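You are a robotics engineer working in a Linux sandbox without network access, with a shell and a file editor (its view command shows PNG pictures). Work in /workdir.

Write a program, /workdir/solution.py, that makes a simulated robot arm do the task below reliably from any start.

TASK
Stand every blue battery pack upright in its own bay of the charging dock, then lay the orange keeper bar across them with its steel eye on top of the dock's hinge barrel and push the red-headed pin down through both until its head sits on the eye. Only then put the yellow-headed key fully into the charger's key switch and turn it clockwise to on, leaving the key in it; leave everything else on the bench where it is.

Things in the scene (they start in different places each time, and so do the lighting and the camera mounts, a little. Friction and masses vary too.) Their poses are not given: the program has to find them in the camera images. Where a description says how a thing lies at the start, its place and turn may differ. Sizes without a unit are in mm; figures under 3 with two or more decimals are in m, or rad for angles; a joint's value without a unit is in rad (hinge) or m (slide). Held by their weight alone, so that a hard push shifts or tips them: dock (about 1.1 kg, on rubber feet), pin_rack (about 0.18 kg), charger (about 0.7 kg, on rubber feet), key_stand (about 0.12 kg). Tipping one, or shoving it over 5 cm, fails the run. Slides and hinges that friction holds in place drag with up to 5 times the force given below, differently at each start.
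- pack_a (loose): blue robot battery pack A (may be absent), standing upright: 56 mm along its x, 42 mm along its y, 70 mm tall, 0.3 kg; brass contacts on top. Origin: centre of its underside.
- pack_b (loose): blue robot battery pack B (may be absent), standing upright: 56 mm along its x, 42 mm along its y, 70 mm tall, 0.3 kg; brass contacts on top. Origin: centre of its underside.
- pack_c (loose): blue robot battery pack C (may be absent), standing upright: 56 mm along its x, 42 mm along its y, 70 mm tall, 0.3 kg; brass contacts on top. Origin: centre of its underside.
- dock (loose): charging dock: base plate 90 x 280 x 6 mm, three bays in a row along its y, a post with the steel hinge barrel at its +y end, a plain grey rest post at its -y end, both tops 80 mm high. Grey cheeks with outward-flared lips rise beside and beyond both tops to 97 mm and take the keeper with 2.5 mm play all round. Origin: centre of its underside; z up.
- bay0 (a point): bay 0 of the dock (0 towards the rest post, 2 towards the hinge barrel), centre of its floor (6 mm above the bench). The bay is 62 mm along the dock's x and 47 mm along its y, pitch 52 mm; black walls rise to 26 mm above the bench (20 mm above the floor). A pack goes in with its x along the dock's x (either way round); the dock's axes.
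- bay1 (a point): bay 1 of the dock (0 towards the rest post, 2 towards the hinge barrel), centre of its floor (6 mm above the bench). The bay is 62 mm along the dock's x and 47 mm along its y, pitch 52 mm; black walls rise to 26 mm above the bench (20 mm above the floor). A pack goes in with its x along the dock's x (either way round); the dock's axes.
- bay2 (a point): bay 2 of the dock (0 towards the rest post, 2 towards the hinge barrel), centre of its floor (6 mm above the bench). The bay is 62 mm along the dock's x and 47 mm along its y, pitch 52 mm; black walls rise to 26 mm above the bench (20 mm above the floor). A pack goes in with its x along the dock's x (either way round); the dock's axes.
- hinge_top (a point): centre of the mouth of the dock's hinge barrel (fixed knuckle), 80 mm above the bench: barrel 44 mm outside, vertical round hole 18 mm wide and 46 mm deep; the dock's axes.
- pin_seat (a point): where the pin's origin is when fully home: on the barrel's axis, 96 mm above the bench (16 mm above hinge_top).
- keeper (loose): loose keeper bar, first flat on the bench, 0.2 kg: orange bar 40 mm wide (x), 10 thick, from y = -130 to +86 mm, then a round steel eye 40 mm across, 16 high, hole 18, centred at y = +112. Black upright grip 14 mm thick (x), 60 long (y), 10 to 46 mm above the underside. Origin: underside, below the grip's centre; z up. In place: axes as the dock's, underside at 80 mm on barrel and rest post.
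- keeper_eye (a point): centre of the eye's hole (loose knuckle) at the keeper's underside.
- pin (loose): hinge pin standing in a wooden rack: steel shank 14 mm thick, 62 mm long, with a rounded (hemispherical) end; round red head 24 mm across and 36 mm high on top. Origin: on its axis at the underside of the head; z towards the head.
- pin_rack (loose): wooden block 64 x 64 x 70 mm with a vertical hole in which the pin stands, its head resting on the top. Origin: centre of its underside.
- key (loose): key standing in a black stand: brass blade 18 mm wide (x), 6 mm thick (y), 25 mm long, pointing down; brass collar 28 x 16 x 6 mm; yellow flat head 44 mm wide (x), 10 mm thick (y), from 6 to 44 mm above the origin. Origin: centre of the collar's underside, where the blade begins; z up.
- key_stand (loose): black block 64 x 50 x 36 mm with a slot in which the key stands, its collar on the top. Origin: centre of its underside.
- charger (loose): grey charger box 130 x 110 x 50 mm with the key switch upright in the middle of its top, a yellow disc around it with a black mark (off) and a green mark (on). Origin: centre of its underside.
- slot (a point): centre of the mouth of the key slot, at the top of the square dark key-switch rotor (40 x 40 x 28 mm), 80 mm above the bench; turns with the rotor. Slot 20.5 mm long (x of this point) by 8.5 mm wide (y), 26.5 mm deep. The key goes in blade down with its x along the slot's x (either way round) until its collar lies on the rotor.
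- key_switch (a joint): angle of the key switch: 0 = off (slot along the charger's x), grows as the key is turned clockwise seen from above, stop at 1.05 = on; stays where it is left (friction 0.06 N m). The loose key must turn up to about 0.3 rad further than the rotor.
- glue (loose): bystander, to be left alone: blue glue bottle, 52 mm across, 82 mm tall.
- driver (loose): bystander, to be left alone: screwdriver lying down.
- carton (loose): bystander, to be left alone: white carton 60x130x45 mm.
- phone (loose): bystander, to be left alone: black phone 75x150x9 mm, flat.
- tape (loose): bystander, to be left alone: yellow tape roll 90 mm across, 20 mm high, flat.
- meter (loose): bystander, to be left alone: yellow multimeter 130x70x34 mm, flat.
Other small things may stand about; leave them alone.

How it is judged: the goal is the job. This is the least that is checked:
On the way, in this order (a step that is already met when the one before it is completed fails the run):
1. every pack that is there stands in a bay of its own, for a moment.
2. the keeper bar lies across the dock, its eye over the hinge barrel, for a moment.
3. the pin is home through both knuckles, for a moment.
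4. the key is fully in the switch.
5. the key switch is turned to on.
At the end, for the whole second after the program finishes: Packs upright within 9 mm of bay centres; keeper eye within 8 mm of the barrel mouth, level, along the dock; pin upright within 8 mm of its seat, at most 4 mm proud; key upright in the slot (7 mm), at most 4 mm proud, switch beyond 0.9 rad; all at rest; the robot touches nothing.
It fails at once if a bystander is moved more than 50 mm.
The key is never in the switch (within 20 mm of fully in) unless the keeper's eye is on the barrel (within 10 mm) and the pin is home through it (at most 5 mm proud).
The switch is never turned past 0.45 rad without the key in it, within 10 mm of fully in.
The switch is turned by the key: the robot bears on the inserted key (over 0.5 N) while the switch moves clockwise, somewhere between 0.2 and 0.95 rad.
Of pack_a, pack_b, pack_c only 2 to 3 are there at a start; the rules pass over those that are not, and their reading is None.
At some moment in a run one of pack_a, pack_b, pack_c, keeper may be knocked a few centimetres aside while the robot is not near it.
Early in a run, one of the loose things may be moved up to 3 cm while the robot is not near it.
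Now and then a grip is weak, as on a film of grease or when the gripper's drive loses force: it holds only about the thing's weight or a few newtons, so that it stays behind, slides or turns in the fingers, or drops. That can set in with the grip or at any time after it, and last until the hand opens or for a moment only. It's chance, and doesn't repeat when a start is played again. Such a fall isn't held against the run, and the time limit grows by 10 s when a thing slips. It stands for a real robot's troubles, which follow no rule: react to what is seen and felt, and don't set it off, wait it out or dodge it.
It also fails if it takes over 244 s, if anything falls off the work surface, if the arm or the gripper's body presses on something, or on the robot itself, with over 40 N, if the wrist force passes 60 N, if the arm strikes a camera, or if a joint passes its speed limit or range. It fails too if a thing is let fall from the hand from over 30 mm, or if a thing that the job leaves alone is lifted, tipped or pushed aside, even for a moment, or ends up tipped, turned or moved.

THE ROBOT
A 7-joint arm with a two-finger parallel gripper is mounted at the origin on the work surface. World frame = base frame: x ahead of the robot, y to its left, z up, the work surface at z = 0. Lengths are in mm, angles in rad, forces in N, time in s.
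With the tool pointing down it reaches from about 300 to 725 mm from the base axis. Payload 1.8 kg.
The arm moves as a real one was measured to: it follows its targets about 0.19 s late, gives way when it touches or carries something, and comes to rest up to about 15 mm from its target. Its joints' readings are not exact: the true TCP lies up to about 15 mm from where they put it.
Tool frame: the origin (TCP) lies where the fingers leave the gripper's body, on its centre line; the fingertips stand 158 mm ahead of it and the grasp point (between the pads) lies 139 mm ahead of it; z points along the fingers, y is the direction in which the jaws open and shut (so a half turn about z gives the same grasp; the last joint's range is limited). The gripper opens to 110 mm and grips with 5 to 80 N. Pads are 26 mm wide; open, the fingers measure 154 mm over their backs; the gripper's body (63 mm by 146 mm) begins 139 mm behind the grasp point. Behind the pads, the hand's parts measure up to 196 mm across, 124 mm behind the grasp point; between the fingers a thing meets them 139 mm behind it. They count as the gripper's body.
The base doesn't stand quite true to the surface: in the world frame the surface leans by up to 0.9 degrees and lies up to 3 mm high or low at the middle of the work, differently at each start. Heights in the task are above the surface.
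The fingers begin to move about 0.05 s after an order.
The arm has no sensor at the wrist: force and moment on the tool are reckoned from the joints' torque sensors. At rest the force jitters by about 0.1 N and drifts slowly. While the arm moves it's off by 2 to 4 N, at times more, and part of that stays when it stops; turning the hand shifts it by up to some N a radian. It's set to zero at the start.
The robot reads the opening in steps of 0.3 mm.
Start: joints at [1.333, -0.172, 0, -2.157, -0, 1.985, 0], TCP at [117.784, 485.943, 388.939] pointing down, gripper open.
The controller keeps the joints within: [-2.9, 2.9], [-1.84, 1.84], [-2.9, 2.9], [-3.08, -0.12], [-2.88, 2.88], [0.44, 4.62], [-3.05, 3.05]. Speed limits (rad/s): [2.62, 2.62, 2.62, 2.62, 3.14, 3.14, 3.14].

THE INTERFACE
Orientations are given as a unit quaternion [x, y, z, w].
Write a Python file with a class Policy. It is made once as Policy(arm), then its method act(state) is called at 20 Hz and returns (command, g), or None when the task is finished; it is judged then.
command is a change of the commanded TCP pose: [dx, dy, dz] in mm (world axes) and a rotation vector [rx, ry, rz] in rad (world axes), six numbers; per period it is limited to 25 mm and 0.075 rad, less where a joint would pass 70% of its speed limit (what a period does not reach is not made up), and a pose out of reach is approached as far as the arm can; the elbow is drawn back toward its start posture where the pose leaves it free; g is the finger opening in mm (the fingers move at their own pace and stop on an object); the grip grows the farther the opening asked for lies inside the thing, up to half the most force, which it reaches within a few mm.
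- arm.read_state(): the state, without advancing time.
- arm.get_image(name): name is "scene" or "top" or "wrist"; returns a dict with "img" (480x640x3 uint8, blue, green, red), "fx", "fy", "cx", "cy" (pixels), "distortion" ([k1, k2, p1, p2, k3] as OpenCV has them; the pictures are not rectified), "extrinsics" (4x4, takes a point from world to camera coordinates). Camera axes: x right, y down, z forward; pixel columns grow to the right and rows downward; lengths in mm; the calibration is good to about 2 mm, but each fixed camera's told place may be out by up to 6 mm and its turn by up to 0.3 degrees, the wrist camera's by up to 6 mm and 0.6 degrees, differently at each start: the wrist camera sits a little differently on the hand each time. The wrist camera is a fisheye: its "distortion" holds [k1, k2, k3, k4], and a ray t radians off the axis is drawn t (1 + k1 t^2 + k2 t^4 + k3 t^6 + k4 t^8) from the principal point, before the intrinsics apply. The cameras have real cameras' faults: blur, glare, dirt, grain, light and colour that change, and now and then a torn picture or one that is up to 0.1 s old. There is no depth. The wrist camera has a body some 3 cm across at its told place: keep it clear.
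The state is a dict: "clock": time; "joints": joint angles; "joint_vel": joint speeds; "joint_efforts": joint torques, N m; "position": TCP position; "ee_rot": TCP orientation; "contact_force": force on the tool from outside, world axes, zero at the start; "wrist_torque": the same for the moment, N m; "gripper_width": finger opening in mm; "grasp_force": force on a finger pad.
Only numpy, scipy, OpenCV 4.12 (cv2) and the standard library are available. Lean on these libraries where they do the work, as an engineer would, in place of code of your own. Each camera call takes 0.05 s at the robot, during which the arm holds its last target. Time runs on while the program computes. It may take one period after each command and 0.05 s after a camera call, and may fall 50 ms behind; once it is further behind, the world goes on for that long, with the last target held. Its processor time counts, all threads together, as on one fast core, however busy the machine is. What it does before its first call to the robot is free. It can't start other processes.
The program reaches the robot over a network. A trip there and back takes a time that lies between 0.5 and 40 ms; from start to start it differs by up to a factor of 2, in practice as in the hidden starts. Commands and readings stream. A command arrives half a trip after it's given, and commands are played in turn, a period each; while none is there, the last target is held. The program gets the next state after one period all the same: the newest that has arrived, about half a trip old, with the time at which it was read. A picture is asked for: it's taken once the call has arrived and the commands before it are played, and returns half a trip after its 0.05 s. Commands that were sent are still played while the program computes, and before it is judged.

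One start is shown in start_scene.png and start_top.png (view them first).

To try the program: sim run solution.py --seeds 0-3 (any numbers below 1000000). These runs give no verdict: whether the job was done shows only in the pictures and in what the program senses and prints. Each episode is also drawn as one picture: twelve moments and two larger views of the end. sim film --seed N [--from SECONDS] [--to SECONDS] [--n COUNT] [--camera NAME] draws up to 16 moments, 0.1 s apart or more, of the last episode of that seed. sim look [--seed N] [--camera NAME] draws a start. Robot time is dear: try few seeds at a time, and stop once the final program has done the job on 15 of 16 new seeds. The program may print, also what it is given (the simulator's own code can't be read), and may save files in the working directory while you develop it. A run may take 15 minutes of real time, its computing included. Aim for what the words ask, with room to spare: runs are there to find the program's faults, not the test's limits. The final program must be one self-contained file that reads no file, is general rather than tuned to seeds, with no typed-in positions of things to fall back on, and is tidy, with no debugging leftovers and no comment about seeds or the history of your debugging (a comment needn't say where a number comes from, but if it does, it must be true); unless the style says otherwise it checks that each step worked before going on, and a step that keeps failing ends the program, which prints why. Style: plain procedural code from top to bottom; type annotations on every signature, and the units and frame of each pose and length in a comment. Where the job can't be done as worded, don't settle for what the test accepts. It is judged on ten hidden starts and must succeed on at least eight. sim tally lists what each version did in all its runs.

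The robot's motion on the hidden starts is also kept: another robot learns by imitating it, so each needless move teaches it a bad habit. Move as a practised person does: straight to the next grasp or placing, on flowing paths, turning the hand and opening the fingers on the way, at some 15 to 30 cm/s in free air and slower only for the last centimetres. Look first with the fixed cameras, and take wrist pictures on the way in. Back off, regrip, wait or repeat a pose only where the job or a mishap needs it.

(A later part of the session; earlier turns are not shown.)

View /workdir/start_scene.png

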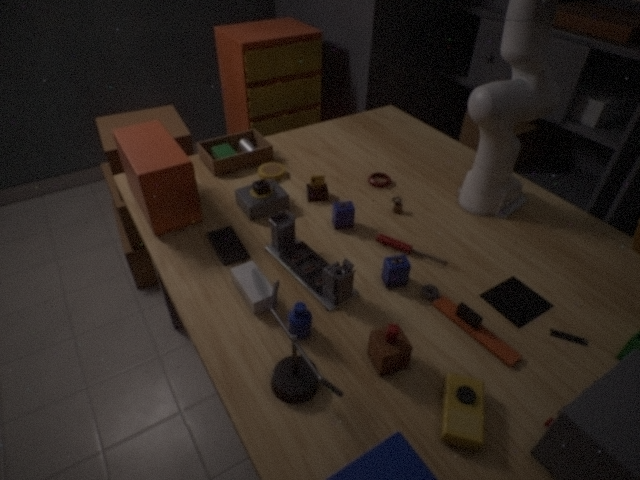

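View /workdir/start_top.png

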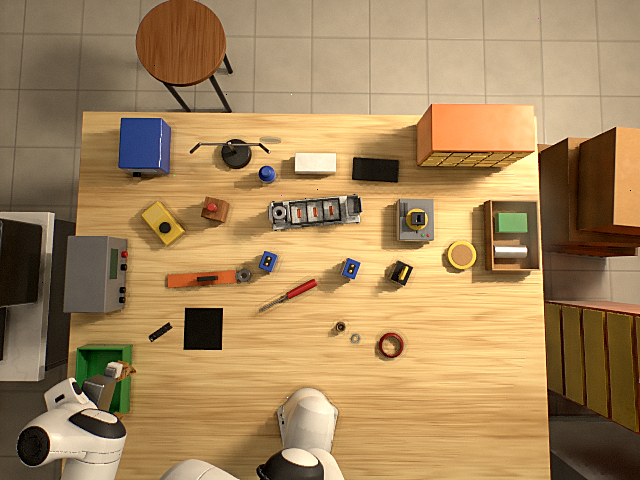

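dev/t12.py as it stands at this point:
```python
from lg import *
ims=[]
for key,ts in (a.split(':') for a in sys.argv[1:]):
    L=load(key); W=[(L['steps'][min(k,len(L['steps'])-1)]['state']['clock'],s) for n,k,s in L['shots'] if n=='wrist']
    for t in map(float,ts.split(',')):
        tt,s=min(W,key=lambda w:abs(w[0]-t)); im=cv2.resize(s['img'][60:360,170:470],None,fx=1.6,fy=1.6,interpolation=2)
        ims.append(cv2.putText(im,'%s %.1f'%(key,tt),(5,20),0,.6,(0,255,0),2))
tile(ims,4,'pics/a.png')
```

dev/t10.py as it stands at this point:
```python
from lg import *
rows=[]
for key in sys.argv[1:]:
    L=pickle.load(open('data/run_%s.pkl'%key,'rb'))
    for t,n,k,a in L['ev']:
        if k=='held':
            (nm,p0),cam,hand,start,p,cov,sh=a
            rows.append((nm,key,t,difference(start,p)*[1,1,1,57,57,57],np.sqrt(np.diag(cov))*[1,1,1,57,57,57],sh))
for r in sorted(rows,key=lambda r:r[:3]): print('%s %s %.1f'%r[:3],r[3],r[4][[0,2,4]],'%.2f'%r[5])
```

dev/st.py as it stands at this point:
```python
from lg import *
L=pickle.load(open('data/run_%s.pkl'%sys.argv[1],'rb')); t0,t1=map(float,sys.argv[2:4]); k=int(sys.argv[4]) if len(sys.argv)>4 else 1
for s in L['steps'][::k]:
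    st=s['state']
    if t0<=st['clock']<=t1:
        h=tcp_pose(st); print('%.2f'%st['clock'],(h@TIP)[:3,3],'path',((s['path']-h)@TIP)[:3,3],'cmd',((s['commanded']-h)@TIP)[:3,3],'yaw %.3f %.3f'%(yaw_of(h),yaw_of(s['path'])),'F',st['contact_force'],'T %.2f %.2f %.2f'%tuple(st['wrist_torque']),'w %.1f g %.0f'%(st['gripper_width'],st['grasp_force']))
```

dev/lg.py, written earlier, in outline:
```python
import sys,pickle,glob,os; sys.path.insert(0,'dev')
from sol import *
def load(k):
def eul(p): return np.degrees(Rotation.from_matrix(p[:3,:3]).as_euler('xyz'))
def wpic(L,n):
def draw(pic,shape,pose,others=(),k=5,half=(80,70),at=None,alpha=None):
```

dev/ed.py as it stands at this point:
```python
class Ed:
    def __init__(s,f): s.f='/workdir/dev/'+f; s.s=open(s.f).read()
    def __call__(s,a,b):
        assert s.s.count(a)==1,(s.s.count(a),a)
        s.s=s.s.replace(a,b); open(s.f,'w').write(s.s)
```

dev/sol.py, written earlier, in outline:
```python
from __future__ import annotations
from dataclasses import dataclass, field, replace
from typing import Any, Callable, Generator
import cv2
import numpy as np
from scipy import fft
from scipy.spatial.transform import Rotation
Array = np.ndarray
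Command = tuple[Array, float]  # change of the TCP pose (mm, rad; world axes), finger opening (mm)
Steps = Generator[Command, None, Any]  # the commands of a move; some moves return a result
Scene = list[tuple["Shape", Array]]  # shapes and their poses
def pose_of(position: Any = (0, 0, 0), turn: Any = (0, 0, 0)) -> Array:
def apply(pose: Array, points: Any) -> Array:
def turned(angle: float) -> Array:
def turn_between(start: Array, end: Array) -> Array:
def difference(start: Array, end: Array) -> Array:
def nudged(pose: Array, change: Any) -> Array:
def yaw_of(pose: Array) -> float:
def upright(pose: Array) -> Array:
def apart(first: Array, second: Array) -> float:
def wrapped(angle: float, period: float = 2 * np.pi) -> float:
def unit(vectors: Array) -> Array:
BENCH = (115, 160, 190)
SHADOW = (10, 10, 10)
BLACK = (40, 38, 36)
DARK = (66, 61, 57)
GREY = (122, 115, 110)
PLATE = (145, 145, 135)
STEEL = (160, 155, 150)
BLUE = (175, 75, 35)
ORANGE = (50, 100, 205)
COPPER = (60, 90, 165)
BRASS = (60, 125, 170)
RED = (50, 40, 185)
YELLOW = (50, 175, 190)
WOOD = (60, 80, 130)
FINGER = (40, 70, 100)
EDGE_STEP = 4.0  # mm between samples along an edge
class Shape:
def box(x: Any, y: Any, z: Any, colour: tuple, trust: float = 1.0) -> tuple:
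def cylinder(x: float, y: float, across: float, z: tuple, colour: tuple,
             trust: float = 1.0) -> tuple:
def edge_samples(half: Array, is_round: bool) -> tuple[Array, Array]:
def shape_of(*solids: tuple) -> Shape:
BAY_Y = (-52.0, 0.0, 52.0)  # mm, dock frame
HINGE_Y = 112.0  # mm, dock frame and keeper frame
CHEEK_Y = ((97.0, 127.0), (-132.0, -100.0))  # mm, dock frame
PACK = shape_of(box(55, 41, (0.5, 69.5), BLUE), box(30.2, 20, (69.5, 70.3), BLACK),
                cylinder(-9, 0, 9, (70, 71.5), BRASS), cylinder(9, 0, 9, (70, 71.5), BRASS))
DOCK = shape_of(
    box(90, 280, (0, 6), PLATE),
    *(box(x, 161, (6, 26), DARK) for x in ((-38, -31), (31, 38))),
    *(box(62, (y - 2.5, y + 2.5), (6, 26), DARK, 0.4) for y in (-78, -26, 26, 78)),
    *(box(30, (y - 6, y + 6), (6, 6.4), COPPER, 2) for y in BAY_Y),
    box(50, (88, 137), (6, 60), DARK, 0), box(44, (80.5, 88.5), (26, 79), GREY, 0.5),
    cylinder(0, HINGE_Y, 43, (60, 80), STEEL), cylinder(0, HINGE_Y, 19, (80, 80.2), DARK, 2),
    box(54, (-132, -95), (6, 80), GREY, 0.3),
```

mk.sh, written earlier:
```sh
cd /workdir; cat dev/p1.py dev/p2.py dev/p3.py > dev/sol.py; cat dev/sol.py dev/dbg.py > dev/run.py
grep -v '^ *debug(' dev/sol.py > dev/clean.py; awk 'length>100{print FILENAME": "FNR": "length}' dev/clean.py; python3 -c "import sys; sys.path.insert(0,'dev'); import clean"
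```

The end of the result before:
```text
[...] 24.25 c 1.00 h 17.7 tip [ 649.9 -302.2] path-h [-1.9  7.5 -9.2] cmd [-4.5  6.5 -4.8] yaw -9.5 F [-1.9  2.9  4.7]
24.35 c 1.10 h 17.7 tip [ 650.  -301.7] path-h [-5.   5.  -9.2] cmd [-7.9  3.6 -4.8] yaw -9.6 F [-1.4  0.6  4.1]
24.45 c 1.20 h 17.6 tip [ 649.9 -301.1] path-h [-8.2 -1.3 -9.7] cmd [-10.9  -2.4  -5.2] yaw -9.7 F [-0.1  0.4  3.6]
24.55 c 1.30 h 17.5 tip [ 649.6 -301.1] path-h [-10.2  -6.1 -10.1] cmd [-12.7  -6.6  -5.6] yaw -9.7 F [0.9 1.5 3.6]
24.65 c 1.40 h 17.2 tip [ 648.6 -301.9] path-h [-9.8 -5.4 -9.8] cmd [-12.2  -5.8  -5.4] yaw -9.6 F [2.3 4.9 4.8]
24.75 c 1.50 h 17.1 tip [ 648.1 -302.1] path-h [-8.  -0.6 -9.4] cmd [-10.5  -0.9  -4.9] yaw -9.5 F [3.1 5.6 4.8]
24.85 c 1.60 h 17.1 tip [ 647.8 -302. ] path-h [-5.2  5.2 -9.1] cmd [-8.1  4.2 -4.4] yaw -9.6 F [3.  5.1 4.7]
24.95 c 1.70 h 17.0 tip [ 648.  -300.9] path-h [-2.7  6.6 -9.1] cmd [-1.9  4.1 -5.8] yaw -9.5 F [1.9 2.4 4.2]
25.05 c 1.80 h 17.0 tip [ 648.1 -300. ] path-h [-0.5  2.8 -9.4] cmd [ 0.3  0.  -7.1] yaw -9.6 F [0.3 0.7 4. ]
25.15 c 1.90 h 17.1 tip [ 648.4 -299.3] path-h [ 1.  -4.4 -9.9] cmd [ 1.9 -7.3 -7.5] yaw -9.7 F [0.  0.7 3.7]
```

```bash
cd /workdir && cat > dev/inj2.py <<'E'

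P1 = Policy
class Policy(P1):
    todo = None; left = 0; since = None
    def act(s, state):
        c = super().act(state); r = s.robot
        if c is None: return c
        if r.held is None: s.since = None; s.left = 0
        else:
            if s.since is None: s.since = state['clock']
            if ARMED and state['clock'] - s.since > ARMED[0]:
                ARMED.clear(); s.left = 6; print('%.1f INJECT drop' % state['clock'], r.held.name, (r.hand @ r.held.pose)[:3, 3])
            if s.left: s.left -= 1; return c[0], r.held_width + 5
        return c
install0 = install; ARMED = []; TIMES = [2.3, 1.7, 1.1]
def install(robot, home, part, *a):
    if home.name != 'pack': raise Failure('test over')
    ARMED[:] = [TIMES.pop(0)]
    return (yield from install0(robot, home, part, *a))
E
cat dev/run.py dev/inj2.py > dev/runi.py; sim run dev/runi.py --seeds 13,15 | grep -v -e ' found ' -e 'note match'
```

```text
seed 13: ran (33.21 s, 1.15 s of it while the program computed)
  peaks (forces smoothed over 0.04 s; joint_speed as a share of its limit): {'wrist_N': 25.27, 'joint_speed': 0.54}
  printed:
    0.0 note fingers 0.63
    4.2 grip pack [  0.7   1.2 190.5] 54.1 40
    6.6 INJECT drop pack [652.3  93.8  62.3]
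    10.0 s: the pack caught 36 mm short of its place.
    11.2 s: the hand ran into something.
    12.5 s: the hand ran into something.
    13.9 s: the hand ran into something.
    17.5 s: the pack caught 37 mm short of its place.
    21.2 s: the pack caught 37 mm short of its place.
    24.7 s: the pack caught 37 mm short of its place.
    28.3 s: the pack caught 37 mm short of its place.
    31.9 s: the pack caught 38 mm short of its place.
    Stopped: the pack could not be put in its place; at the last try the pack caught 38 mm short of its place.
    /workdir/data/run_41403.pkl
seed 15: ran (34.07 s, 1.03 s of it while the program computed)
  peaks (forces smoothed over 0.04 s; joint_speed as a share of its limit): {'wrist_N': 19.28, 'joint_speed': 0.26}
  printed:
    0.0 note fingers 0.62
    2.9 note MOVED pack [  9.9 -10.7  -1.7   0.   -0.2  -0.9] 0.72
    4.7 grip pack [  1.    0.2 191.3] 54.4 40
    7.1 INJECT drop pack [626.1   8.4  45.8]
    9.5 s: the pack caught 27 mm short of its place.
    9.7 note slid [ 3.2 -0.3 28.7 -0.1  0.1 -0. ] 0.72
    11.6 placed ('pack', array([  3.9,  -0.3, 220. ])) True -0.92
    11.8 note locate pack 0.7 [-0.   0.1  0.4 -0.1 -0.2  0.3]
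    14.5 grip pack [  0.3   0.8 191.9] 54.4 40
    16.3 INJECT drop pack [624.1  45.5 117.1]
    16.8 s: the pack slipped out of the fingers.
    16.9 note locate pack 0.2 [ 1.7 -1.6 -8.2  0.6 -0.1  0.8]
    17.9 note locate pack 0.44 [-4.9 -2.2 -9.   0.1 -0.2  1.1]
    17.9 note locate pack 0.6 [-0.4  0.2  3.1 -0.1  0.1  0.1]
    17.9 note merits [-113.2 -104.4 -116.9 -111.2  -17.5  -11.8   -0.8   -1.1   -1.4   -1.7]
    20.4 grip pack [  0.1  36.7 149.9] 79.2 40
    20.4 s: the fingers closed to 79 mm instead of 69.
    22.0 note locate pack 0.81 [ 1.4 -0.7  0.2  0.  -0.  -0.4]
    24.3 grip pack [ -0.1   0.7 192.4] 54.4 40
    25.5 note slid [ 3.1 -0.6 -3.7 -0.1 -0.3 -0.1] 0.69
    26.1 s: the hand ran into something.
    27.2 s: the hand ran into something.
    28.4 s: the hand ran into something.
    29.3 s: the hand ran into something.
    30.4 s: the hand ran into something.
    31.6 s: the hand ran into something.
    32.8 s: the hand ran into something.
    Stopped: the pack could not be put in its place; at the last try the hand ran into something.
    /workdir/data/run_06652.pkl
seed 13 drawn, picture: /workdir/pics/film_48_13.png
seed 15 drawn, picture: /workdir/pics/film_48_15.png
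2 run
```

```bash
cd /workdir && export OMP_NUM_THREADS=1; python3 dev/t12.py 41403:6.3,10.3,11.5,18 06652:16.9,17.9,19.5,22,23.3,25.5,26.5,32; python3 dev/t10.py 41403 06652 | awk 'NR%2'; python3 dev/st.py 41403 6.6 7.6 2 | cut -c1-160
```

View /workdir/pics/a.png

```text
pack 06652 5.5 [ 1.5 -0.4 -1.8 -0.2 -0.   0. ] [0.4 1.2 0.4] 0.75
pack 06652 6.6 [ 1.2 -0.5 -0.9 -0.2  0.2 -0. ] [0.5 1.2 0.4] 0.73
pack 06652 10.0 [-0.2 -0.   0.9 -0.   0.  -0. ] [1.  1.5 0.8] 0.66
pack 06652 16.1 [ 0.4 -0.3  1.4 -0.1 -0.3  0. ] [0.6 1.2 0.5] 0.71
pack 06652 25.5 [ 3.1 -0.6 -3.7 -0.1 -0.3 -0.1] [0.6 1.2 0.5] 0.69
pack 06652 26.8 [ 0.2 -0.  -0.  -0.   0.2 -0.1] [0.7 1.2 0.5] 0.71
pack 06652 27.9 [ 0.2 -0.   0.  -0.   0.1 -0.1] [0.7 1.2 0.5] 0.71
pack 06652 29.0 [ 0.2 -0.  -0.  -0.   0.1 -0.1] [0.7 1.2 0.5] 0.71
pack 06652 30.0 [-0.  -0.   0.  -0.  -0.1 -0.1] [0.6 1.2 0.5] 0.71
pack 06652 31.2 [ 0.1  0.  -0.2 -0.   0.  -0.1] [0.6 1.2 0.5] 0.71
pack 06652 32.3 [ 0.1  0.   0.   0.   0.1 -0.1] [0.6 1.2 0.5] 0.72
pack 41403 5.7 [ 0.6 -0.3 -0.7 -0.1 -0.2  0. ] [0.5 1.2 0.4] 0.75
pack 41403 10.3 [-0.1 -1.3 26.2 -0.3  0.9  0.2] [1.  1.9 0.8] 0.41
pack 41403 11.5 [-0.2 -1.3 25.9 -0.3  0.9  0.1] [0.9 1.8 0.7] 0.43
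pack 41403 12.2 [-21.5  -1.7  25.8  -0.3 -16.    0.1] [0.9 1.9 0.7] 0.48
pack 41403 13.2 [-0.1 -1.3 25.  -0.3  0.6  0.1] [1.  1.8 0.8] 0.40
pack 41403 14.2 [-0.3 -1.3 25.8 -0.3  0.7  0.1] [1.  1.8 0.8] 0.42
pack 41403 14.9 [-0.4 -1.4 26.4 -0.3  0.7  0.2] [0.9 1.8 0.7] 0.43
pack 41403 18.2 [-0.2 -1.3 25.8 -0.3  0.8  0.1] [0.9 1.8 0.7] 0.43
pack 41403 21.4 [-0.1 -1.4 25.8 -0.3  0.9  0.1] [1.  1.8 0.7] 0.41
pack 41403 22.1 [-0.4 -1.4 26.4 -0.3  0.8  0.1] [0.9 1.8 0.7] 0.43
pack 41403 25.3 [-9.3 -1.6 28.6 -0.4 -5.8  0.2] [1.  1.9 0.8] 0.46
pack 41403 28.5 [-20.7  -1.6  25.4  -0.3 -15.4   0. ] [1.1 1.9 0.9] 0.47
pack 41403 29.3 [-0.4 -1.4 26.2 -0.3  0.7  0.1] [1.  1.9 0.7] 0.42
6.67 [652.2  93.   78. ] path [-2.4  0.3 -5.5] cmd [ 2.4 -1.4 -0. ] yaw 1.496 1.501 F [ 1.2  0.3 -2.4] T -0.19 -0.05 0.18 w 54.1 g 40
6.78 [652.3  92.7  72.3] path [-2.9  0.7 -4.4] cmd [ 2.3 -1.   1.4] yaw 1.496 1.503 F [ 0.6  0.5 -0.4] T -0.23 -0.01 0.04 w 58.2 g 0
6.88 [652.1  93.1  71. ] path [-2.9  0.4 -6.5] cmd [ 3.  -1.4 -1.9] yaw 1.498 1.504 F [-0.4 -0.2  0.4] T -0.23 0.24 0.06 w 59.0 g 0
6.97 [652.1  93.7  70.3] path [-3.1 -0.2 -7.5] cmd [ 2.1 -2.1 -4. ] yaw 1.500 1.505 F [-0.7 -0.3  1.5] T -0.24 0.37 0.07 w 59.0 g 1
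7.08 [652.   94.   69.7] path [-3.  -0.5 -8.3] cmd [ 1.6 -2.6 -6.4] yaw 1.503 1.505 F [-0.8 -0.5  4.9] T -0.36 0.68 0.19 w 54.7 g 40
7.17 [652.   93.9  69.6] path [-3.1 -0.5 -9.7] cmd [ 0.9 -2.6 -9.6] yaw 1.504 1.506 F [-1.3 -0.7  7. ] T -0.31 0.88 0.20 w 54.7 g 40
7.28 [651.9  93.9  69.4] path [ -3.   -0.4 -11.1] cmd [  0.3  -2.5 -12.9] yaw 1.505 1.506 F [-1.6 -0.7  8.7] T -0.32 0.99 0.18 w 54.7 g 40
7.38 [651.8  93.9  69.3] path [ -2.9  -0.4 -12.4] cmd [ -0.2  -2.6 -16.5] yaw 1.506 1.506 F [-1.9 -0.7 10.7] T -0.33 1.06 0.20 w 54.7 g 40
7.47 [651.7  93.9  69.1] path [ -2.8  -0.4 -13.4] cmd [ -0.6  -2.7 -19.9] yaw 1.506 1.506 F [-2.  -0.7 12.4] T -0.33 1.14 0.23 w 54.7 g 40
7.58 [651.5  94.   68.9] path [ -2.7  -0.5 -13.8] cmd [ -1.   -2.9 -23.2] yaw 1.505 1.506 F [-2.2 -0.8 14. ] T -0.38 1.23 0.25 w 54.7 g 40
```

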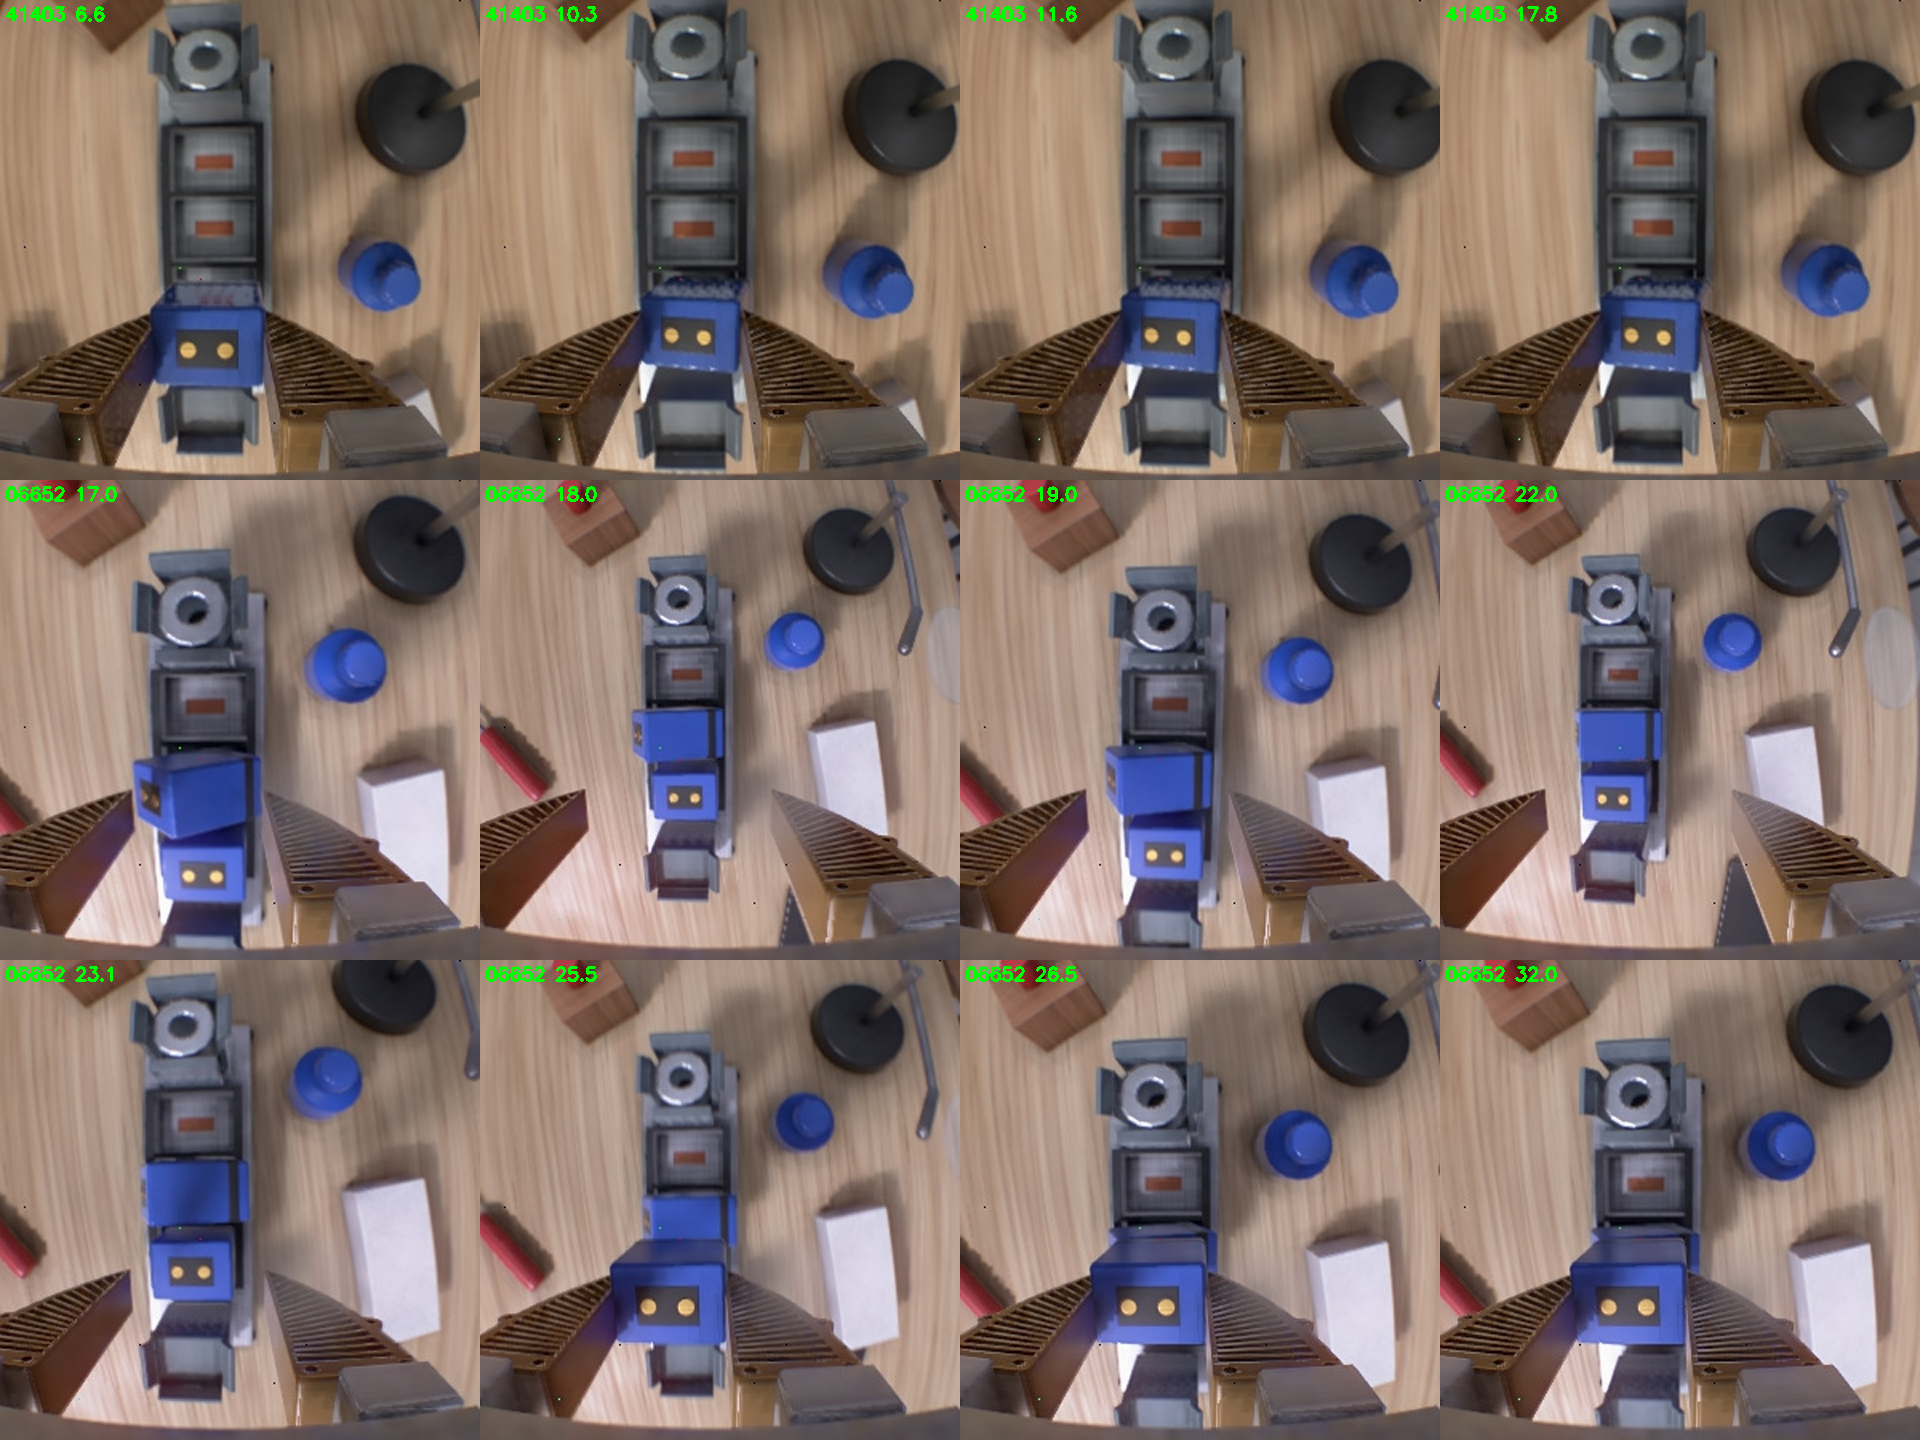

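```bash
cd /workdir && export OMP_NUM_THREADS=1; python3 - <<'E'
import sys; sys.path.insert(0,'dev')
from lg import *
for key in ('71938','01542','81801','i74383','i92543'):
    L=pickle.load(open('data/run_%s.pkl'%key,'rb')); S={s['state']['clock']:i for i,s in enumerate(L['steps'])}
    last=-9; out=[]
    for t,n,k,a in L['ev']:
        if k=='move':
            i=S[t]; f=L['steps'][i]['state']['contact_force'][2]
            if i-last>2: slow=f; out.append(0); press=False
            if a[0]==0: press=True
            last=i
            if not press: out[-1]=max(out[-1],f-slow); slow+=.06*(f-slow)
    print(key,np.array(out))
E
python3 - <<'E'
import sys; sys.path.insert(0,'/workdir/dev'); from ed import Ed
r=Ed('p2.py')
r('''    if robot.held and robot.state["gripper_width"] < robot.held_width - 4:
''','''    has_closed = robot.state["gripper_width"] < robot.held_width - 4
    if robot.held and has_closed and robot.state["grasp_force"] < 3:
''')
r=Ed('p3.py')
r("((14, 0), (3, -0.2), (3, 0.2), (3, -0.4), (3, 0.4))","((15, 0), (30, 0), (3, -0.2), (3, 0.2), (3, -0.4), (3, 0.4))")
r('''    rest = first = robot.state["contact_force"]
''','''    rest = calm = first = robot.state["contact_force"]
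''')
r('''        if force[2] - rest[2] > 9 or np.linalg.norm(force - first) > 22:
            raise Mishap("the hand ran into something")
        rest = rest + 0.25 * (force - rest)
''','''        if force[2] - calm[2] > 9 or np.linalg.norm(force - first) > 22:
            relax(robot)
            raise Mishap("the hand ran into something")
        rest, calm = rest + 0.25 * (force - rest), calm + 0.04 * (force - calm)
''')
r('''    """Whether no other thing of this thing's kind is known to stand at this pose."""
    return all(apart(other.pose, pose) > 30 for other in robot.things
               if other is not thing and other.name == thing.name)''','''    """Whether no other thing of this thing's kind is known to be at this pose."""
    middle = pose_of(thing.shape.centre[0])
    return all(apart(other.pose @ middle, pose @ middle) > 30 for other in robot.things
               if other is not thing and other.name == thing.name)''')
r("            is_known = unit(OPPONENT @ colour) @ hue > 0.97\n","            is_known = unit(OPPONENT @ colour) @ hue > 0.97 or not is_vacant(robot, pose, home)\n")
a=r.s.index("def grip("); b=r.s.index("def hold(")
print(r.s[a:b])
r(r.s[a:b],'''def grip(robot: Robot, target: Thing, goal: Callable[[], Array], width: float, depth: float,
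         has_fallen: bool = False) -> Steps:
    """Bring the fingers to `goal()`, `depth` mm down a thing `width` mm wide, and close them.

    At a small thing that has fallen they feel for the bench, around the goal's height.
    """
    spare = 14 if has_fallen else 22  # mm by which they open wider than the thing
    feels = has_fallen and target.shape in SMALL
    funnel = ((spare / 5.5, depth + (8 if feels else 2)), (12, depth + 22))
    lever = width / 2 + 20 + 120 * np.linalg.norm(goal()[:2, 2])  # a leaning hand swings wider
    rest = yield from approach(robot, target, goal, funnel, lever, 65, width + spare)
    aim = goal()
    for _ in range(int(3 / PERIOD)):
        velocity = toward(robot, aim)[1]
        velocity[2] = -35 if feels else max(1.4 * velocity[2], -75)
        yield from step(robot, velocity)
        height, push = height_over(robot, aim), robot.state["contact_force"][2] - rest[2]
        if feels and (height < -12 or height < 12 and push > 4):
            relax(robot)
            aim = robot.path
            break
        if height < 4 and not feels:
            break
        if push > 7:
            relax(robot)
            raise Mishap("the fingers came down on something")
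    robot.opening = max(width - 10, 0)
    for _ in range(12):
        yield from step(robot, toward(robot, aim)[1], float(robot.state["grasp_force"] < 1))
        if robot.state["grasp_force"] > 30:
            break
    robot.held_width = robot.state["gripper_width"]
    debug('grip', target, np.linalg.inv(robot.hand) @ target.pose, robot.held_width, robot.state["grasp_force"])
    if not -6 < robot.held_width - width < (12 if has_fallen else 2.5):
        robot.opening = width + spare
        raise Mishap(f"the fingers closed to {robot.held_width:.0f} mm instead of {width:.0f}")


''')
r('''    reserve = 12 * (part.shape in SMALL)  # mm
    depth = np.ptp(outline(part.shape, thing.pose)[:, 2]) + reserve / 2
    yield from grip(robot, thing, lambda: thing.pose @ hand, width, depth, 14, reserve)
    if reserve:  # it lies''','''    depth = np.ptp(outline(part.shape, thing.pose)[:, 2])
    yield from grip(robot, thing, lambda: thing.pose @ hand, width, depth, True)
    if part.shape in SMALL:  # it lies''')
a=r.s.index("def set_down("); b=r.s.index("def release(")
r(r.s[a:b],'''def set_down(robot: Robot, part: Part, resting: Array) -> Steps:
    """Put the held part on the bench at this pose, by feel, and let go of it.

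    All but the keeper are turned so that a hand that leans, now or at the next grip, has room.
    """
    held = robot.held
    turns = [0] if part is KEEPER_PART else np.arange(0, 2 * np.pi, np.pi / 6)
    poses = [nudged(resting, (0, 0, 0, 0, 0, turn)) for turn in turns]
    goals = [pose @ np.linalg.inv(held.pose) for pose in poses]
    leaning = goals if resting[2, 2] > 0.7 else [
        pose @ fallen_grips(part, pose)[0][0] for pose in poses]
    merits = [min(clearance(robot, hand, 80, held), 25) / 5 - 100 * (not is_workable(hand))
              - abs(heading_of(goal) - heading_of(robot.path)) - 100 * (not is_workable(goal))
              for goal, hand in zip(goals, leaning)]
    goal = goals[int(np.argmax(merits))]
    rest = yield from approach(robot, None, lambda: goal, ((5, 50), (12, 70)), 0, 40, robot.opening)
    for _ in range(int(3 / PERIOD)):
        yield from step(robot, np.r_[toward(robot, goal)[1][:2], -35, 0, 0, 0])
        if robot.state["contact_force"][2] - rest[2] > 5 or height_over(robot, goal) < -12:
            break
    relax(robot)
    yield from release(robot)


''')
a=r.s.index("            is_leaning, is_flat ="); b=r.s.index("            placings += 1")
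r(r.s[a:b],'''            # The bays have no room for a leaning hand; and what keeps catching may have slid.
            is_leaning, is_flat = thing.pose[2, 2] > np.array([-0.8, -0.25])
            if is_flat or part.shape not in SMALL and (is_leaning or placings > 2):
                resting = upright(vacated.pose)
                if is_flat:
                    lies = max(part.fallen, key=lambda pose: abs(pose[2, :2] @ taken.pose[2, :2]))
                    resting = resting @ lies @ pose_of(-part.shape.centre[0])
                yield from set_down(robot, part, resting)
                left_at = [thing.pose]
                continue
''')
r("TRIES = 9","TRIES = 10")
E
sh dev/mk.sh; cat dev/run.py dev/inj2.py > dev/runi.py; sim run dev/runi.py --seeds 13,15 | grep -v -e ' found ' -e 'note match'
```

```text
71938 [2.  1.7 3.8 3.1 2.8 1.8 4.  2.3 5.6 2.2]
01542 [3.1 2.9 2.3 3.  3.2 2.3 3.2 2.6 2.8 2.4 3.  3.8 2.8 4.9]
81801 [2.1 1.8 2.  2.1 2.1]
i74383 [2.1 2.6 2.5 1.9 2.5 1.9 2.9 3.2 2.4 3.8 2.4 2.5 2.9 3.7 2.5 2.4 1.9 2.2 1.5 2.7 2.6 3.  2.3 3. ]
i92543 [1.9 2.  3.7 1.9 4.6 3.9 1.9 2.3 3.1 1.6 2.7 2.3 2.7 3.6 3.3 2.6 3.2 3.4 3.6 2.7 3.7 1.6 1.8 3.  2.2 2.2 1.9 2.5 1.6]
def grip(robot: Robot, target: Thing, goal: Callable[[], Array], width: float, depth: float,
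         spare: float = 22, reserve: float = 0) -> Steps:
    """Bring the fingers to `goal()`, `depth` mm down a thing `width` mm wide, and close them.

    On the way they stand `spare` mm wider than that. With a `reserve`, they feel for the bench,
    up to that many mm above or below the goal.
    """
    funnel = ((spare / 5.5, depth + 2), (12, depth + 22))
    lever = width / 2 + 20 + 120 * np.linalg.norm(goal()[:2, 2])  # a leaning hand swings wider
    rest = yield from approach(robot, target, goal, funnel, lever, 65, width + spare)
    aim = goal()
    for _ in range(int(3 / PERIOD)):
        velocity = toward(robot, aim)[1]
        velocity[2] = -35 if reserve else max(1.4 * velocity[2], -75)
        yield from step(robot, velocity)
        height, push = height_over(robot, aim), robot.state["contact_force"][2] - rest[2]
        if push > 7 and height > max(reserve, 6):
            relax(robot)
            raise Mishap("the fingers came down on something")
        if (height < -reserve or push > 4 and height < reserve) if reserve else height < 4:
            break
    if reserve:
        relax(robot)
        aim = robot.path
    robot.opening = max(width - 10, 0)
    for _ in range(12):
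        yield from step(robot, toward(robot, aim)[1], float(robot.state["grasp_force"] < 1))
        if robot.state["grasp_force"] > 30:
            break
    robot.held_width = robot.state["gripper_width"]
    debug('grip', target, np.linalg.inv(robot.hand) @ target.pose, robot.held_width, robot.state["grasp_force"])
    if abs(robot.held_width - width + 1.5) > 4:
        robot.opening = width + spare
        raise Mishap(f"the fingers closed to {robot.held_width:.0f} mm instead of {width:.0f}")



seed 13: ran (25.73 s, 1.7 s of it while the program computed)
  peaks (forces smoothed over 0.04 s; joint_speed as a share of its limit): {'wrist_N': 8.93, 'joint_speed': 0.54}
  printed:
    0.0 note fingers 0.63
    4.1 grip pack [  0.9   1.2 190.5] 54.1 40
    6.5 INJECT drop pack [652.   93.9  62.1]
    7.0 s: the pack slipped out of the fingers.
    7.2 note locate pack 0.51 [-10.9  -0.9  -1.2  -0.2  -1.6  -1.2]
    9.4 grip pack [ -0.2  -3.7 191.1] 58.8 35
    9.4 s: the fingers closed to 59 mm instead of 56.
    9.7 note locate pack 0.61 [-3.3  0.8 -1.6  0.2  0.2  0.1]
    12.7 grip pack [  0.6   1.4 191.1] 54.1 40
    14.5 INJECT drop pack [631.7 135.8 121.9]
    15.0 s: the pack slipped out of the fingers.
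    15.2 note locate pack 0.35 [-0.5  0.9 -5.9  0.6  0.9  2.8]
    16.1 note locate pack 0.46 [ 2.1 -1.6 -7.  -0.1 -0.1  1.3]
    16.1 note locate pack 0.51 [-0.3  0.3  7.3 -0.2  0.3 -0. ]
    16.1 note merits [-113.8 -107.2 -114.2 -107.8  -14.8   -8.4   -0.8   -1.1   -1.4   -1.7]
    18.9 s: the fingers came down on something.
    20.4 note locate pack 0.48 [ 2.   0.7 12.8 -0.3  0.5 -0.5]
    21.7 note locate pack 0.48 [ 1.4  2.3 11.7 10.9  0.7 -2. ]
    23.0 note locate pack 0.4 [ 1.9  1.8 13.2  0.3  0.  -0.7]
    24.1 note locate pack 0.5 [ 2.2 -3.2 14.1 -2.5  0.8 -4.5]
    Stopped: the pack is nowhere to be seen in a pose in which it can be picked up.
    /workdir/data/run_41403.pkl
seed 15: ran (44.72 s, 1.58 s of it while the program computed)
  peaks (forces smoothed over 0.04 s; joint_speed as a share of its limit): {'wrist_N': 11.56, 'joint_speed': 0.63}
  printed:
    0.0 note fingers 0.62
    3.6 note MOVED pack [  9.8 -10.6  -1.8   0.1  -0.2  -0.9] 0.68
    5.4 grip pack [  1.    0.2 191.7] 54.4 40
    7.7 INJECT drop pack [625.4   7.8  47.4]
    10.1 s: the pack caught 30 mm short of its place.
    10.3 note slid [ 2.7 -0.4 31.7 -0.1  0.2 -0. ] 0.71
    12.2 placed ('pack', array([  3.3,  -0.4, 223.5])) True -0.86
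    12.4 note locate pack 0.71 [-0.1 -0.1  0.4 -0.1 -0.1  0.6]
    15.1 grip pack [  0.1   0.8 192.2] 54.4 40
    16.9 INJECT drop pack [623.9  45.  117.1]
    17.3 s: the pack slipped out of the fingers.
    17.5 note locate pack 0.33 [-1.4 -0.4 -6.8  1.   0.6  2.5]
    18.5 note locate pack 0.45 [-0.  -3.8 -8.2  0.2  0.1  1.3]
    18.5 note locate pack 0.59 [-0.   0.5  8.  -0.1  0.4  0.3]
    18.5 note merits [-114.7 -105.8 -115.2 -108.8  -15.8   -9.4   -0.8   -1.1   -1.4   -1.7]
    21.1 grip pack [  0.1  41.3 151.6] 76.4 39
    25.3 note locate pack 0.64 [-0.1  6.8 -8.7 -0.5 -0.3 -1.3]
    25.3 note merits [   1.     0.7    0.4    0.1   -0.2   -0.5   -0.8   -1.1 -101.4 -101.7]
    29.0 grip pack [-31.8  -0.2 182.2] 40.3 40
    35.0 note locate pack 0.68 [ 0.  -2.7  4.1 -0.6  0.6 -0.5]
    39.0 grip pack [ -0.2   1.1 191.9] 54.1 40
    43.0 placed ('pack', array([  0.1,   0. , 191.9])) True -2.53
    43.2 note locate pack 0.72 [-1.6  1.   0.9  0.  -0.1  0.5]
    Stopped: test over.
    /workdir/data/run_06652.pkl
seed 13 drawn, picture: /workdir/pics/film_50_13.png
seed 15 drawn, picture: /workdir/pics/film_50_15.png
2 run
```

```bash
cd /workdir && export OMP_NUM_THREADS=1; python3 - <<'E'
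import sys; sys.path.insert(0,'/workdir/dev'); from ed import Ed
r=Ed('p3.py')
r("calm + 0.04 *","calm + 0.06 *")
r('''    With `tipped`, the thing may also lean on something by up to about 0.5 rad.
''','''    With `tipped`, the thing may also lean on something.
''')
r('''    tilts = [(0, 0), (angle, 0), (-angle, 0), (0, angle), (0, -angle)] if tipped else [(0, 0)]
''','''    tilts = [(0, 0)] + tipped * [tilt for size in angle * np.array([1, -1, 2, -2])
                                 for tilt in ((size, 0), (0, size))]
''')
r("share - 0.12 * any(tilt)","share - 0.08 * any(tilt)")
E
sh dev/mk.sh; cat > dev/t16.py <<'E'
from lg import *
import sol
sol.debug=lambda *a: print('   ',*a[1:]) if a[0]=='note' else None
ims=[]
for key,t in (('41403',16.1),('41403',20.4),('41403',23),('06652',18.5)):
    L=load(key); n=min((i for i,s in enumerate(L['shots']) if s[0]=='wrist'),key=lambda i:abs(L['steps'][min(L['shots'][i][1],len(L['steps'])-1)]['state']['clock']-t))
    pic,hand=wpic(L,n); dock=[a for tt,_,k,a in L['ev'] if k=='track' and a[0][0]=='dock' and tt<t][-1][4]
    rb=Robot(None,{},hand,hand,hand,0); rb.things=[Thing('dock',DOCK,6.28,dock),Thing('pack',PACK,3.14,dock@pose_of((0,-52,6)))]; rb.bench_z=dock[2,3]
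    top=[s for nm,_,s in L['shots'] if nm=='top'][0]; rb.background=picture_of(top,np.linalg.inv(top['extrinsics']))
    home=Thing('pack',PACK,np.pi,np.eye(4)); f=stray(rb,pic,[(*dock[:2,3],100,100)],PACK_PART,home)
    sight=(pic.camera-f.pose)[:3,3]; print(locate(rb,f,pic,hand,[f.pose,pose_of(sight*22/sight[2])@f.pose],True), f.pose[2,:3], f.pose[2,3])
    ims.append(draw(pic,PACK,f.pose,k=4,half=(55,55)))
tile(ims,4,'pics/a.png')
E
python3 dev/t16.py
```

View /workdir/pics/a.png

```text
    match 0 0.9315270482795297 [653.1 144.3   0.1]
    match 1 0.882348095836871 [695.2 133.6  27. ]
    match 1 0.8821805225926618 [611.8 149.3  26. ]
    match 1 0.7767914452633463 [650.4  93.2  27. ]
    match 2 1.2118937192280828 [694.8 142.1  35.2]
    match 2 1.1633948397979377 [624.8 145.7  34.3]
    locate pack 0.49101357563341347 [  4.5  -0.2  24.1  -4.7 -12.3   0.3]
False [-1.  0.  0.] 35.180175890034285
    match 0 0.9656707401538591 [652.8 144.5   2.2]
    match 1 0.9338365512757465 [694.4 144.3  26.1]
    match 1 0.9106900142659193 [647.1 188.8  27.5]
    match 1 0.8390824383281059 [643.3  93.5  26.7]
    match 1 0.7271227650973351 [609.5 148.2  26.4]
    match 2 1.0808629865924235 [694.1 143.4  34.6]
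    match 2 0.9579413913567076 [624.1 145.8  34. ]
    locate pack 0.5304251959389676 [-1.8  0.7  9.1  2.9  7.  -2.8]
True [-1.  -0.   0.1] 43.700538308950264
    match 0 0.6924336878714638 [652.  144.8   0.3]
    match 1 0.8257440586511282 [693.8 128.4  26.5]
    match 2 0.9320758966405954 [693.6 143.9  34. ]
    match 2 0.7785859992723838 [623.6 143.6  33.8]
    locate pack 0.4662251584115948 [ 2.2  3.1 20.8  0.3  0.1 -0.2]
False [-1. -0.  0.] 33.962914489151736
    match 0 0.9708415709829052 [631.8  56.6  -2.6]
    match 1 0.9774326043822502 [673.6  43.8  25.8]
    match 1 0.9347182036471966 [630.4 102.3  26.9]
    match 1 0.8875199592523826 [626.6   5.7  25.1]
    match 2 1.2896937579414494 [673.4  52.2  34.7]
    match 2 1.1872858907738644 [603.5  59.2  33.8]
    match 2 0.6713782244265432 [611.2  12.1  32.7]
    locate pack 0.5814892372343119 [0.1 0.6 7.1 0.  0.4 0.3]
True [-1.  0.  0.] 41.790281465073676
```

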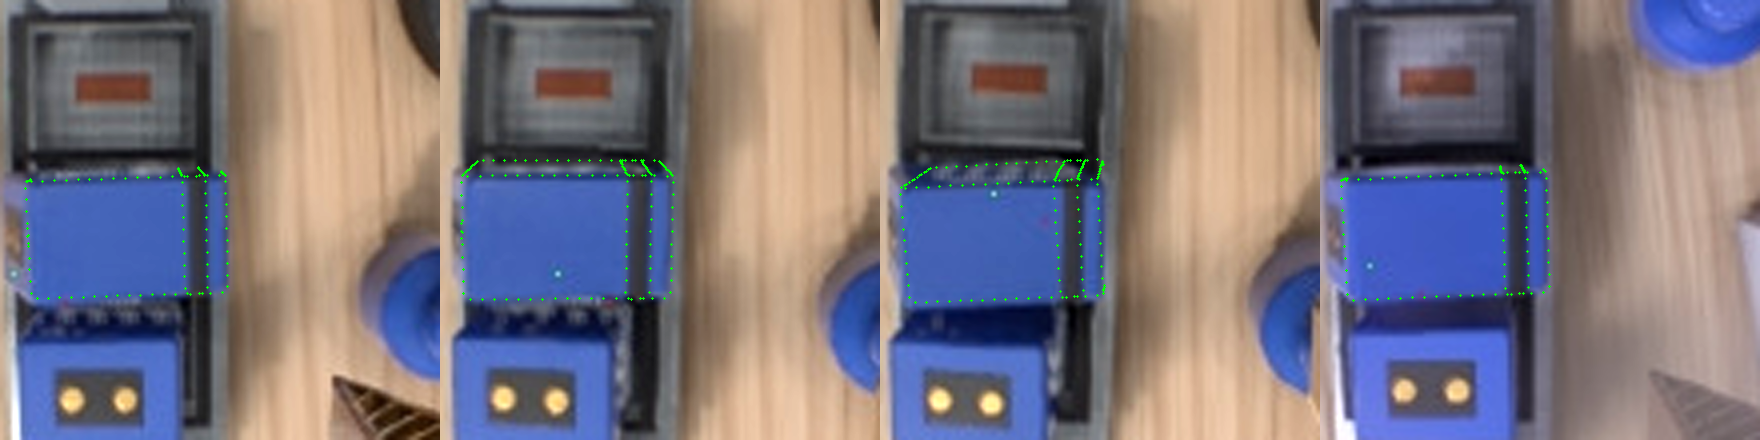

